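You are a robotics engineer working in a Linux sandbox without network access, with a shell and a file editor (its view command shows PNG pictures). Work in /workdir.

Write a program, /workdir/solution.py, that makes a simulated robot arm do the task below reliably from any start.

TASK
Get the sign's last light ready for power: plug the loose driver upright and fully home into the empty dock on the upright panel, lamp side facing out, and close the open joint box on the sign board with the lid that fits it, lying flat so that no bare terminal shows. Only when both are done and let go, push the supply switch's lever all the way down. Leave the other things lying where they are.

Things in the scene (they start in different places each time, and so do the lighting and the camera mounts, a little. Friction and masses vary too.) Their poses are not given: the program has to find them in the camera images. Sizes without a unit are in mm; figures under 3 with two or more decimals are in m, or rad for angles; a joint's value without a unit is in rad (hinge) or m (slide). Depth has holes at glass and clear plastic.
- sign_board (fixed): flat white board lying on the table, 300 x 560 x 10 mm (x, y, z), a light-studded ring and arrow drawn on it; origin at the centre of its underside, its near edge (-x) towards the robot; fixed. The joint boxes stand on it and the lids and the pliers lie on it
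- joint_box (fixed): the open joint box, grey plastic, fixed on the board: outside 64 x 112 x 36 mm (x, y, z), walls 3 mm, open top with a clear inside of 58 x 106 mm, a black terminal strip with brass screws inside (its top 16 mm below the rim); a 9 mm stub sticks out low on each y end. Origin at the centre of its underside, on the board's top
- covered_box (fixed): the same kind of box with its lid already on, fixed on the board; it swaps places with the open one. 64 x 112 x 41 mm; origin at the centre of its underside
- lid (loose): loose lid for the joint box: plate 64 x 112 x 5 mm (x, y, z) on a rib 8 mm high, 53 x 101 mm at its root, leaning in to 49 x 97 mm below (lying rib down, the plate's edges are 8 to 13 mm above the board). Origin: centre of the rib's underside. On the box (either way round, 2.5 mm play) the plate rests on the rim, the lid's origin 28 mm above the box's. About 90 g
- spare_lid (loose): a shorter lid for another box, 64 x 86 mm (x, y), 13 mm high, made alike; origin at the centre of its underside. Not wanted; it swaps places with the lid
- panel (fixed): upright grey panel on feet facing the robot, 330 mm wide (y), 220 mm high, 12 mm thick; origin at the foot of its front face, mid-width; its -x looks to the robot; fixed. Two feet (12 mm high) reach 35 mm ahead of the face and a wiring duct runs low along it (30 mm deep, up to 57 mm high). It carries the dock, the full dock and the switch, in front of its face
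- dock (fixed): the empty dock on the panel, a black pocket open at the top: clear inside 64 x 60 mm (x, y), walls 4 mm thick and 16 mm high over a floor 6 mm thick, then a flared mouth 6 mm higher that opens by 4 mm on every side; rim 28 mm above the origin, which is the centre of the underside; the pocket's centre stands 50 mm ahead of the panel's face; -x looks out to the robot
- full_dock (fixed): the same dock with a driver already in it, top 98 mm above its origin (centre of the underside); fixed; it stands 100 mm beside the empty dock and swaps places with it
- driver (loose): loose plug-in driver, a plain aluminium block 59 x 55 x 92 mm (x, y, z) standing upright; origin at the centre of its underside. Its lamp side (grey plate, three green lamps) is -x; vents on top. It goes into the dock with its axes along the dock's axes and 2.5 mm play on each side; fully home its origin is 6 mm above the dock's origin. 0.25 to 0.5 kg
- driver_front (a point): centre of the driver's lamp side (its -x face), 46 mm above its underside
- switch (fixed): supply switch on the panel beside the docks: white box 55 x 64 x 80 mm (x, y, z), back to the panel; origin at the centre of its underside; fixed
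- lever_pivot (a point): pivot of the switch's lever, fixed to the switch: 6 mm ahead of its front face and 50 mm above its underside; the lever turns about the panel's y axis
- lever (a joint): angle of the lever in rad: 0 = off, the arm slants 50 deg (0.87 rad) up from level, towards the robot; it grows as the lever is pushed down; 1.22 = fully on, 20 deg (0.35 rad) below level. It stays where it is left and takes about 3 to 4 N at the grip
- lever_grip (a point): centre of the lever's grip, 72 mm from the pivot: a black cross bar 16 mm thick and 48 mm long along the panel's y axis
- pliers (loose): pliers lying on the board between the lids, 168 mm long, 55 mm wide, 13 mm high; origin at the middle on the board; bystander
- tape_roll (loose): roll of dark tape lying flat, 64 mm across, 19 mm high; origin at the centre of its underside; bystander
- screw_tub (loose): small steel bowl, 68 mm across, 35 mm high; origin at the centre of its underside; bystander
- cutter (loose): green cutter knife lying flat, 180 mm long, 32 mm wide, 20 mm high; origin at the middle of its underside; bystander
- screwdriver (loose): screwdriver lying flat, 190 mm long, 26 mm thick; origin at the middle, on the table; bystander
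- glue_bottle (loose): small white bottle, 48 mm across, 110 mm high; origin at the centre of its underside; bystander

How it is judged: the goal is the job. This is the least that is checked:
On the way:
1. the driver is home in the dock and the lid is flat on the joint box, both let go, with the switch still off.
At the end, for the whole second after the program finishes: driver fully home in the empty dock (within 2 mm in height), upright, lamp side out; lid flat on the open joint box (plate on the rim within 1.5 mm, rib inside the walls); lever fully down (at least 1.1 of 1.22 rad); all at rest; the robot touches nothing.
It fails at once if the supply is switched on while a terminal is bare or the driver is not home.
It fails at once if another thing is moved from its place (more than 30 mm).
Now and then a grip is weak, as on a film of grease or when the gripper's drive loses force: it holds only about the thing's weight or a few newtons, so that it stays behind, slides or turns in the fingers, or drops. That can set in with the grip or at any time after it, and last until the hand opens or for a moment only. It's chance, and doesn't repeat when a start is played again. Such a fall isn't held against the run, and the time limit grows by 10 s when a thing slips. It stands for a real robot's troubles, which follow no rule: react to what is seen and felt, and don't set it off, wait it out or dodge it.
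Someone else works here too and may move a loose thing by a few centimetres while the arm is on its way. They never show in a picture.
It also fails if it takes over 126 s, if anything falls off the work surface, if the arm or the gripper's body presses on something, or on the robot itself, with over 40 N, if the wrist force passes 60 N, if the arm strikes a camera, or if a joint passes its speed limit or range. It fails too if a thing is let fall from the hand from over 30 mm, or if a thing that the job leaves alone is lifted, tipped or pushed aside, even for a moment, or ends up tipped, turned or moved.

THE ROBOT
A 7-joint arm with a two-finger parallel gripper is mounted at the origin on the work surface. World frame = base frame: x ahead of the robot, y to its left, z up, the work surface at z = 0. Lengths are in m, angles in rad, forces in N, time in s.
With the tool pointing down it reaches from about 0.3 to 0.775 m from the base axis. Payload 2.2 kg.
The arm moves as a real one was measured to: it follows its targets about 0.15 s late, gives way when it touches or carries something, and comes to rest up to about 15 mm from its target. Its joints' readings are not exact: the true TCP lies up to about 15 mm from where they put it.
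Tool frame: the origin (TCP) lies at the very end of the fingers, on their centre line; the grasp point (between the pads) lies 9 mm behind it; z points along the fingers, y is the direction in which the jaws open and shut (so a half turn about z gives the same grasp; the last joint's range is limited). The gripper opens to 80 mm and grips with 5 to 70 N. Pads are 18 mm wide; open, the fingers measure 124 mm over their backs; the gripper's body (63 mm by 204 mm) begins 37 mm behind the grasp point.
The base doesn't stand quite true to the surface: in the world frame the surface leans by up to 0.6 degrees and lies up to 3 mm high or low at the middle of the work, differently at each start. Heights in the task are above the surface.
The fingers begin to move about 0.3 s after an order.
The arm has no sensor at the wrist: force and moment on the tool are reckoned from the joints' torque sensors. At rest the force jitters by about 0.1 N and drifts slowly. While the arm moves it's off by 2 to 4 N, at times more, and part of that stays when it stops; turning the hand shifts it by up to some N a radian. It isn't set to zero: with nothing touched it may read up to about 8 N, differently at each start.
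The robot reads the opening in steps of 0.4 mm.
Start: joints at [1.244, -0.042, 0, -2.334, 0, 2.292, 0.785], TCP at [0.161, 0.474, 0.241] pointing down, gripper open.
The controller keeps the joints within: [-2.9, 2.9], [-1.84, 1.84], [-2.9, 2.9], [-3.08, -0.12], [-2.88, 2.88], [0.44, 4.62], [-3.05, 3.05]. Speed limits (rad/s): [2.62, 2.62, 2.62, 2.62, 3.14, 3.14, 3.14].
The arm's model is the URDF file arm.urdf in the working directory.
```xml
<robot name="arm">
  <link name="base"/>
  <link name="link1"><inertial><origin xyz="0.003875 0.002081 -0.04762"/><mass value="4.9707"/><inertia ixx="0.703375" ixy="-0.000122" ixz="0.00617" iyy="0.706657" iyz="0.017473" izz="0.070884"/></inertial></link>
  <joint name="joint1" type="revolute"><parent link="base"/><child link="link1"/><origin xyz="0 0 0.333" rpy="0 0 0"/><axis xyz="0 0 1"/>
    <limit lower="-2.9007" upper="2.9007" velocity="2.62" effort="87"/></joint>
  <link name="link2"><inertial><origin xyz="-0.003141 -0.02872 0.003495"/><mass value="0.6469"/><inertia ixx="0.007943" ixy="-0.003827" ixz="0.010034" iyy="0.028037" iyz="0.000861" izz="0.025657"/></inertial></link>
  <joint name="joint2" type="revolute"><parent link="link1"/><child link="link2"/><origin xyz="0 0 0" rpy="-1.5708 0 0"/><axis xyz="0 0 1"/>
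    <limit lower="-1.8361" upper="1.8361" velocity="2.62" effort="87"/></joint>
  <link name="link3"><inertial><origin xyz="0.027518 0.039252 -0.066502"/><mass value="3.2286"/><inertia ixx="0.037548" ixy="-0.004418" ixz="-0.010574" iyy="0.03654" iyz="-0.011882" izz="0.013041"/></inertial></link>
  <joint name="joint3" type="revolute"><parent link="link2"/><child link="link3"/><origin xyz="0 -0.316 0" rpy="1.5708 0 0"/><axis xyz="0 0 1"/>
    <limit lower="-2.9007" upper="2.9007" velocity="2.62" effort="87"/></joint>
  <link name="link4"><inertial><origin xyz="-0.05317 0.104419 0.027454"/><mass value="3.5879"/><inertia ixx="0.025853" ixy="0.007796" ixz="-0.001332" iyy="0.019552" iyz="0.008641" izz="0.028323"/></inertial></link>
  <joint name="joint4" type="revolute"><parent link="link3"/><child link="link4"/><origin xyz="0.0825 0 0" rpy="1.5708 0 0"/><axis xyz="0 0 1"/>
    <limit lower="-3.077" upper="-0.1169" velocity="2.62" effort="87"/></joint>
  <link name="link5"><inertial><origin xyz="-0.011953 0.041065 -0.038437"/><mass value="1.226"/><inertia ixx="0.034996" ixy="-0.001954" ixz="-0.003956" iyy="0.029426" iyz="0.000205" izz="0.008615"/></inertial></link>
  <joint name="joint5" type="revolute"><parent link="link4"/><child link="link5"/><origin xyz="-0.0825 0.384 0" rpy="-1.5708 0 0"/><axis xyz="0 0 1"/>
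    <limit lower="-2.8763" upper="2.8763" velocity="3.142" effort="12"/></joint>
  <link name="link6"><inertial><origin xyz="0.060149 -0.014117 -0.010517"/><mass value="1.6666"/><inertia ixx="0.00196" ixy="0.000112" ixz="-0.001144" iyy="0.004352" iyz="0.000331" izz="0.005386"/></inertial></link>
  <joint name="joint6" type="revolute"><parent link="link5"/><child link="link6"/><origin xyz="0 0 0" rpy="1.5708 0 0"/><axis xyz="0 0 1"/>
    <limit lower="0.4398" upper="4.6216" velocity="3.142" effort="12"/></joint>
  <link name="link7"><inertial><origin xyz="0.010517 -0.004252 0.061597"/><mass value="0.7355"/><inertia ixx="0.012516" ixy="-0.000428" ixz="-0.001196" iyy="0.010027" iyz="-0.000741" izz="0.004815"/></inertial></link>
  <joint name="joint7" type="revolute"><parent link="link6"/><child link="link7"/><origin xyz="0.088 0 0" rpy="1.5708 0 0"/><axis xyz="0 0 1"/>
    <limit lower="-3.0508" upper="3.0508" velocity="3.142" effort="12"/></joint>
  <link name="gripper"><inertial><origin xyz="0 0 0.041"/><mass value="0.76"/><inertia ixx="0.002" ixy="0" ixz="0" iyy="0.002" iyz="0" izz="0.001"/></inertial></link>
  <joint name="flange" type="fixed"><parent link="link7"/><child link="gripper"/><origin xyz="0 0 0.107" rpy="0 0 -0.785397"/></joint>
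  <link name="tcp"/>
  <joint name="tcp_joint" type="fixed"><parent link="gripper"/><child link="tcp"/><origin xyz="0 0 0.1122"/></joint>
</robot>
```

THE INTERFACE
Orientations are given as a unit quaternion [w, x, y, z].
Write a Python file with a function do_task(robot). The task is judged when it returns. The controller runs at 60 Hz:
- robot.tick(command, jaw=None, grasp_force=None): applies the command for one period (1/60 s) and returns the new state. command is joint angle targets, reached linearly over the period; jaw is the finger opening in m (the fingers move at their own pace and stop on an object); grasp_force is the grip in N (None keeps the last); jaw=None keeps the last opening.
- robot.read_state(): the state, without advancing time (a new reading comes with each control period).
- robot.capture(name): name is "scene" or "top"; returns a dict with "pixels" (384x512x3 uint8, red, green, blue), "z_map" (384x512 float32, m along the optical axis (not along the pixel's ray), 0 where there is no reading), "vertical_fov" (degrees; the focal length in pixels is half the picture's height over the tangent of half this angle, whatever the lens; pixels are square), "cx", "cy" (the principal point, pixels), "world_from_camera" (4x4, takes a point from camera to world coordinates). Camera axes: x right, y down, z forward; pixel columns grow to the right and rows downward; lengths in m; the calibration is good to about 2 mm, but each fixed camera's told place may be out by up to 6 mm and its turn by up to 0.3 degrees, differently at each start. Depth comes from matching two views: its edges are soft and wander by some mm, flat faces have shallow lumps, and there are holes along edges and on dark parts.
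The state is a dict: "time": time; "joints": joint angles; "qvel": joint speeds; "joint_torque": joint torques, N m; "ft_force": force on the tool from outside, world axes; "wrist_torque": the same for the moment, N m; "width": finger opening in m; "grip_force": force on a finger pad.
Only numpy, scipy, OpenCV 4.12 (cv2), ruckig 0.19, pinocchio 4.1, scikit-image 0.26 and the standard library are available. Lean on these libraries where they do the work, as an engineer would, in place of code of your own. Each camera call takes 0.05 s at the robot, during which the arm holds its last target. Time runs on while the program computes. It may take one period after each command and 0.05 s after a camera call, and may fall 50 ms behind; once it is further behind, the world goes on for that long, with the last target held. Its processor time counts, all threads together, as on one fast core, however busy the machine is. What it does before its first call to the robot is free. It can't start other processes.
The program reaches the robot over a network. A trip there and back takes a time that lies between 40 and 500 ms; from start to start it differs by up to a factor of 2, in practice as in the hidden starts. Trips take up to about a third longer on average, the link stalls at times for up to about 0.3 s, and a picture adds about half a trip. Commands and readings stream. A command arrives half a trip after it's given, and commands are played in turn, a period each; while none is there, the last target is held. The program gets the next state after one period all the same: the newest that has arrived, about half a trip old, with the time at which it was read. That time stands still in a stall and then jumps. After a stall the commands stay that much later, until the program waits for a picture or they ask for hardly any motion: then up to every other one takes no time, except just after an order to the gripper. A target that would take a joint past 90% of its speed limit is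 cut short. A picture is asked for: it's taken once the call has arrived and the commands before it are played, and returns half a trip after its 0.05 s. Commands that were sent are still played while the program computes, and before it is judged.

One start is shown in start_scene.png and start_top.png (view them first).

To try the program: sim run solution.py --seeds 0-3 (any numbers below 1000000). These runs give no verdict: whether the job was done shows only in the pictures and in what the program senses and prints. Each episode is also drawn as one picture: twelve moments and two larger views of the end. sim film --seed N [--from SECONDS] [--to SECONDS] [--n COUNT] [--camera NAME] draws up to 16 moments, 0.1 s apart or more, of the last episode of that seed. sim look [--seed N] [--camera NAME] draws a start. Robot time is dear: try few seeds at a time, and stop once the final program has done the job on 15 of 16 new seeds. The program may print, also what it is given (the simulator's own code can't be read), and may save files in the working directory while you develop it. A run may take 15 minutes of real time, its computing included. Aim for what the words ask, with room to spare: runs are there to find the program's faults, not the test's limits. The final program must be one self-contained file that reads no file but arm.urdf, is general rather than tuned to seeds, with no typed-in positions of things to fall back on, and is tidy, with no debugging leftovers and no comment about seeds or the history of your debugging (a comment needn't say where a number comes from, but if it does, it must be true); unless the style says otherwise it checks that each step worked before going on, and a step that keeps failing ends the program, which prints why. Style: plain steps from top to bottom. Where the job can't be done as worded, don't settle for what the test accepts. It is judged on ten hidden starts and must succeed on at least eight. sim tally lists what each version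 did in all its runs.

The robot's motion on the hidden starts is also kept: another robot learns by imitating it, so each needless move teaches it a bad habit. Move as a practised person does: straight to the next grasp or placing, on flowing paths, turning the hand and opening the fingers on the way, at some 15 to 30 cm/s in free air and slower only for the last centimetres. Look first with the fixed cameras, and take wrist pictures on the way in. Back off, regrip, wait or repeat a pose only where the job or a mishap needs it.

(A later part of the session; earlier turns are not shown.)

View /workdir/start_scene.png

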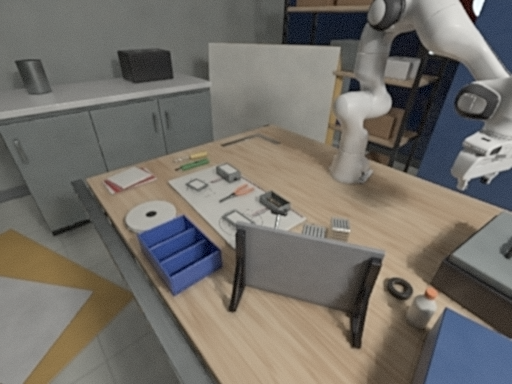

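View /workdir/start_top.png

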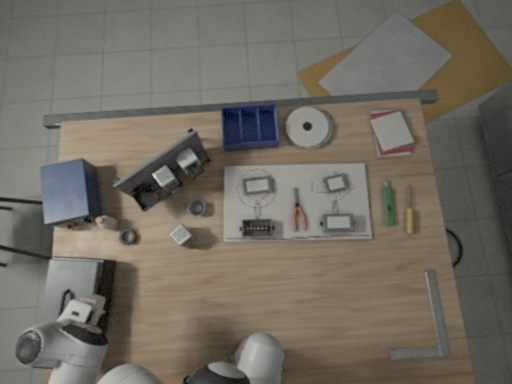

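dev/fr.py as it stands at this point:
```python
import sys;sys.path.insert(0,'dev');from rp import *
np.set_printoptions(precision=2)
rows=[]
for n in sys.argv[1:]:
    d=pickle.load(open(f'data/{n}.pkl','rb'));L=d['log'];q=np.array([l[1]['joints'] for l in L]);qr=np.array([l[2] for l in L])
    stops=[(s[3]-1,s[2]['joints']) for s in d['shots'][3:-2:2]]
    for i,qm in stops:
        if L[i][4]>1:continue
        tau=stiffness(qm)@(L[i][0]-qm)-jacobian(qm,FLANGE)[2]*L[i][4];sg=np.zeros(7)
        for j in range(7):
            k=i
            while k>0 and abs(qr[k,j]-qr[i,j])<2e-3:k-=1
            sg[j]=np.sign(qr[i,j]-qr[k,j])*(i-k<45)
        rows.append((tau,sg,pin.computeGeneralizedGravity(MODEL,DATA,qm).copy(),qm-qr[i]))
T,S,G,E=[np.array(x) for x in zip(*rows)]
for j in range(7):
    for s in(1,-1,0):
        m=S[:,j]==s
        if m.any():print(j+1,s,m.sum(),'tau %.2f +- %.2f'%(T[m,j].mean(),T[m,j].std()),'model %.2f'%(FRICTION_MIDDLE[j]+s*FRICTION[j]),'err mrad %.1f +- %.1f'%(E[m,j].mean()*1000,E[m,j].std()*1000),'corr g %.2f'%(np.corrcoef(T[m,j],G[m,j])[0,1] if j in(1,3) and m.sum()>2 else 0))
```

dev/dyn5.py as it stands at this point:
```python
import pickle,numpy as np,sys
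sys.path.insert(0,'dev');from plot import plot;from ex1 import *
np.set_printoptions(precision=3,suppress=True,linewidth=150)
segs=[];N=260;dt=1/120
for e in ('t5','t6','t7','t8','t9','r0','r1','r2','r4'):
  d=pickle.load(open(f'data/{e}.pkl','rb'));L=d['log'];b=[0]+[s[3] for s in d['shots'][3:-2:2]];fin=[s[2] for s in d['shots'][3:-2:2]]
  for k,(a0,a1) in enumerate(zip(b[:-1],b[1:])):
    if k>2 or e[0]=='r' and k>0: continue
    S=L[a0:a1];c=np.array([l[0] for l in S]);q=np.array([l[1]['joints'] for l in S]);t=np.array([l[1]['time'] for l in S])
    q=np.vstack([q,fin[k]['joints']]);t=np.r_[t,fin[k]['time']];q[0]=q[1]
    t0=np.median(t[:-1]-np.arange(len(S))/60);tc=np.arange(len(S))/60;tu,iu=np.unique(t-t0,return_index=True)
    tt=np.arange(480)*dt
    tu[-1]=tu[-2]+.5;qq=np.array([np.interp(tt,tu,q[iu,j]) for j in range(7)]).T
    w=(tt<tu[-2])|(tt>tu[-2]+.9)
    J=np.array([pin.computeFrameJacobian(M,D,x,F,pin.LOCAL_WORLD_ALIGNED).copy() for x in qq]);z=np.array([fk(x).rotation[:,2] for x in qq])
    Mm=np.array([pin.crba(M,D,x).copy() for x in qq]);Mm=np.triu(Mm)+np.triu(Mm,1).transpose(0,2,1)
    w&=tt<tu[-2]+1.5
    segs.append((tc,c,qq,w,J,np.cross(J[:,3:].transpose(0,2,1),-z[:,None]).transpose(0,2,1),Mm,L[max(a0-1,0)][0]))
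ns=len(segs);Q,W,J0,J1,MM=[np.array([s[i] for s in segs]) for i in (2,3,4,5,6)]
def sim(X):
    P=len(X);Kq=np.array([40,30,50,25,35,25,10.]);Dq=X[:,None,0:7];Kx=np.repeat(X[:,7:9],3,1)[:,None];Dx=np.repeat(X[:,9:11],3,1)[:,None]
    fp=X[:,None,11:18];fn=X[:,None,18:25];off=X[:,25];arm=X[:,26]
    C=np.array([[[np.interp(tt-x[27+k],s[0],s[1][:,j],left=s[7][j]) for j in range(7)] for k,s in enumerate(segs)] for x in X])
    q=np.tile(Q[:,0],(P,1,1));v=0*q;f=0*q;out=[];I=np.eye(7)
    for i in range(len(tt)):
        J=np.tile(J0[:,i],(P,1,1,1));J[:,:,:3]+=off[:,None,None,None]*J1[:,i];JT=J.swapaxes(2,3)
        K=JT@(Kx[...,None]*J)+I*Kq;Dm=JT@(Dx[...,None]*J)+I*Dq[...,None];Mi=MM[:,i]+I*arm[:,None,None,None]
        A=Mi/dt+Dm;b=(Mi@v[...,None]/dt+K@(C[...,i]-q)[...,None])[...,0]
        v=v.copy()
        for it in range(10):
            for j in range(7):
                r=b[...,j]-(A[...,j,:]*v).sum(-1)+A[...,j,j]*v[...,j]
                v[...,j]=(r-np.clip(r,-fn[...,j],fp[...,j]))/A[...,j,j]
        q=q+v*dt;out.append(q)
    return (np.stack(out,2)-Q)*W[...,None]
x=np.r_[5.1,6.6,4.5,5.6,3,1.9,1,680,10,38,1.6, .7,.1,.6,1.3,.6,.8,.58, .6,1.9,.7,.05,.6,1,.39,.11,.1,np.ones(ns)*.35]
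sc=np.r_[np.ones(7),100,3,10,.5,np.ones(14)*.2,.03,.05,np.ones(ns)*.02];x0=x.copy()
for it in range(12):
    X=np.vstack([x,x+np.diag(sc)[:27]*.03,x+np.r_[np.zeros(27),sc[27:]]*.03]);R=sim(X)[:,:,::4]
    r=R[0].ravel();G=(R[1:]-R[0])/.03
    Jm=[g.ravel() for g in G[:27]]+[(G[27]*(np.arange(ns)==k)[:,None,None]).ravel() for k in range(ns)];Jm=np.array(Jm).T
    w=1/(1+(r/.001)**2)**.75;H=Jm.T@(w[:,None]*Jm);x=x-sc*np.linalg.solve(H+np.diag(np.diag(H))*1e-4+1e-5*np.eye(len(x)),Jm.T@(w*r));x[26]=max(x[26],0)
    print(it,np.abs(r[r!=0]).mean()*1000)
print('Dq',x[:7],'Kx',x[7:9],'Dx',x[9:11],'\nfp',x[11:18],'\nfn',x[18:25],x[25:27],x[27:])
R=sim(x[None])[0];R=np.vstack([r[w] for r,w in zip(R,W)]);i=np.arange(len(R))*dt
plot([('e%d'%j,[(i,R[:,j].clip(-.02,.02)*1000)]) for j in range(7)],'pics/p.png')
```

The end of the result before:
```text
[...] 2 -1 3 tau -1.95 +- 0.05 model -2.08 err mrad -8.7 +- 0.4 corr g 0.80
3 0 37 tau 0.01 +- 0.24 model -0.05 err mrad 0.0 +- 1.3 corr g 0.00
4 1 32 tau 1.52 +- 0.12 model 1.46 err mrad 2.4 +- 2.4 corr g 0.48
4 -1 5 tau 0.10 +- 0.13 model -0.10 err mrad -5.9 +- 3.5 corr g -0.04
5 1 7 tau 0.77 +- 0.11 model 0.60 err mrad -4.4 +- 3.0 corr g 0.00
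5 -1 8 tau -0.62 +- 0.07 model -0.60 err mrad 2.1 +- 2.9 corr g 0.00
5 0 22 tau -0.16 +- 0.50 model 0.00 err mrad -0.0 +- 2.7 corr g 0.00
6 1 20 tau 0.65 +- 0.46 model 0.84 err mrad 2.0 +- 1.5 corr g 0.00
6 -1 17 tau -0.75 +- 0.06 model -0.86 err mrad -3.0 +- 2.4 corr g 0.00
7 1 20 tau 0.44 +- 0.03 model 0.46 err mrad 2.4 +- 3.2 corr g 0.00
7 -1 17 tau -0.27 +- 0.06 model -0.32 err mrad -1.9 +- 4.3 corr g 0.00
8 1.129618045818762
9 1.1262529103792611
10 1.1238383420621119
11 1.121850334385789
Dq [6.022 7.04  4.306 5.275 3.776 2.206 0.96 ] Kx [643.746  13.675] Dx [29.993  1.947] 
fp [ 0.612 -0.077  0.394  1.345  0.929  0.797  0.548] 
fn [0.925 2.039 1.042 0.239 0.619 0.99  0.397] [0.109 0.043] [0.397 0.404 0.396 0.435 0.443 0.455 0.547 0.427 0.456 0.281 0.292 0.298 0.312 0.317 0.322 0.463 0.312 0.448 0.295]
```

```bash
cd /workdir; python - <<'E'
s=open('dev/dyn5.py').read()
s=s.replace("L[max(a0-1,0)][0]))","L[max(a0-1,0)][0],np.array([pin.computeGeneralizedGravity(M,D,x).copy() for x in qq])))")
s=s.replace("Q,W,J0,J1,MM=[np.array([s[i] for s in segs]) for i in (2,3,4,5,6)]","Q,W,J0,J1,MM,GG=[np.array([s[i] for s in segs]) for i in (2,3,4,5,6,8)]")
s=s.replace("fp=X[:,None,11:18];fn=X[:,None,18:25];","f0=X[:,None,11:18];")
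s=s.replace("        v=v.copy()\n","        v=v.copy();g=GG[:,i];mid=X[:,None,18:19]*g*.1;mid[...,3]=X[:,None,19]*g[:,3]*.1;mid[...,6]=X[:,None,20];mid[...,1]+=X[:,None,21];mid[...,3]+=X[:,None,22];f=f0+abs(g)*X[:,None,23:24]*.1;fp=mid+f;fn=f-mid\n")
s=s.replace(".7,.1,.6,1.3,.6,.8,.58, .6,1.9,.7,.05,.6,1,.39,",".75,.7,.65,.6,.7,.8,.39, .3,.3,.07,0,0,0,0,")
open('dev/dyn5.py','w').write(s)
E
python dev/dyn5.py | tail -5
```

```text
10 1.2472071488837542
11 1.2459940627965007
Dq [ 6.114  7.614  4.436  5.306 -1.213  2.347  0.991] Kx [695.81   18.008] Dx [37.176  2.586] 
fp [0.755 1.36  0.823 1.072 0.856 0.941 0.547] 
fn [ 0.284  0.738  0.04  -0.601 -0.498 -0.127  0.   ] [0.093 0.061] [0.394 0.399 0.392 0.43  0.439 0.451 0.544 0.424 0.451 0.277 0.288 0.293 0.308 0.312 0.318 0.458 0.307 0.445 0.29 ]
```

```bash
cd /workdir; cat >> dev/fr.py <<'E'
for j in(1,3):
    m=S[:,j]!=0;A=np.c_[S[m,j],G[m,j],np.ones(m.sum())]
    for B in (A,A[:,:2]):
        w=np.linalg.lstsq(B,T[m,j],rcond=None)[0];print(j+1,np.round(w*[1,100,1][:len(w)],3),(T[m,j]-B@w).std(),G[m,j].min(),G[m,j].max())
print(np.c_[T,S,G[:,1]][:16])
E
python dev/fr.py r0 r1 r2 r3 r4 t5 t6 t7 t8 t9 | tail -21
```

```text
7 -1 17 tau -0.27 +- 0.06 model -0.32 err mrad -1.9 +- 4.3 corr g 0.00
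2 [0.63 4.02 0.15] 0.1434042835591209 -47.50408202158277 -26.41138712443611
2 [0.64 3.64] 0.14553322389909365 -47.50408202158277 -26.41138712443611
4 [0.68 2.96 0.27] 0.11293440263908343 16.271602716612723 22.45736413651579
4 [0.67 4.43] 0.11626736995484122 16.271602716612723 22.45736413651579
[[ -0.9   -0.32  -0.06   1.36   0.89   0.74  -0.36  -1.     1.     0.     1.     1.     1.    -1.   -28.41]
 [ -0.64  -0.88   0.32   1.68   0.28  -0.71  -0.29  -1.     1.    -0.     1.     0.    -1.    -1.   -45.87]
 [ -0.45  -1.89   0.47   0.19   0.61   0.87   0.42  -1.    -1.    -0.    -1.     0.     1.     1.   -36.42]
 [  0.54  -0.75  -0.09   1.63  -0.62  -0.86   0.45   1.     1.    -0.     1.    -0.    -1.     1.   -40.51]
 [ -0.73  -0.34   0.09   1.4    0.8    0.77   0.41  -1.     1.     0.     1.     1.     1.     1.   -27.88]
 [ -0.82  -0.42   0.04  -0.02  -0.44   0.74  -0.29  -1.     1.    -0.    -1.    -0.     1.    -1.   -39.87]
 [ -0.66  -0.61   0.15   1.79  -0.67  -0.69  -0.2   -1.     1.    -0.     1.    -0.    -1.    -1.   -37.59]
 [  0.53  -0.8   -0.18   1.62   0.63  -0.85   0.41   1.     1.    -0.     1.     0.    -1.     1.   -41.14]
 [ -0.79  -0.4    0.05   1.4    0.63   0.79   0.4   -1.     1.     0.     1.     0.     1.     1.   -30.1 ]
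 [ -0.59  -0.97   0.2    1.66   0.67  -0.67  -0.31  -1.     1.     0.     1.     0.    -1.    -1.   -47.5 ]
 [ -0.4   -1.94   0.36   0.21   0.61   0.88   0.4   -1.    -1.     0.    -1.     1.     1.     1.   -36.18]
 [  0.57  -0.8   -0.18   1.63  -0.62  -0.84   0.45   1.     1.     0.     1.    -0.    -1.     1.   -40.47]
 [ -0.81  -0.4    0.02   1.37  -0.67   0.76   0.47  -1.     1.     0.     1.    -1.     1.     1.   -30.83]
 [ -0.73  -0.3    0.1    1.41  -0.57   0.8    0.42  -1.     1.     0.     1.    -0.     1.     1.   -27.03]
 [ -0.65  -0.95   0.17   1.7    0.39  -0.68  -0.29  -1.     1.    -0.     1.    -0.    -1.    -1.   -47.21]
 [ -0.45  -2.02   0.34   0.22  -0.65   0.89   0.46  -1.    -1.    -0.    -1.    -1.     1.     1.   -37.31]]
```

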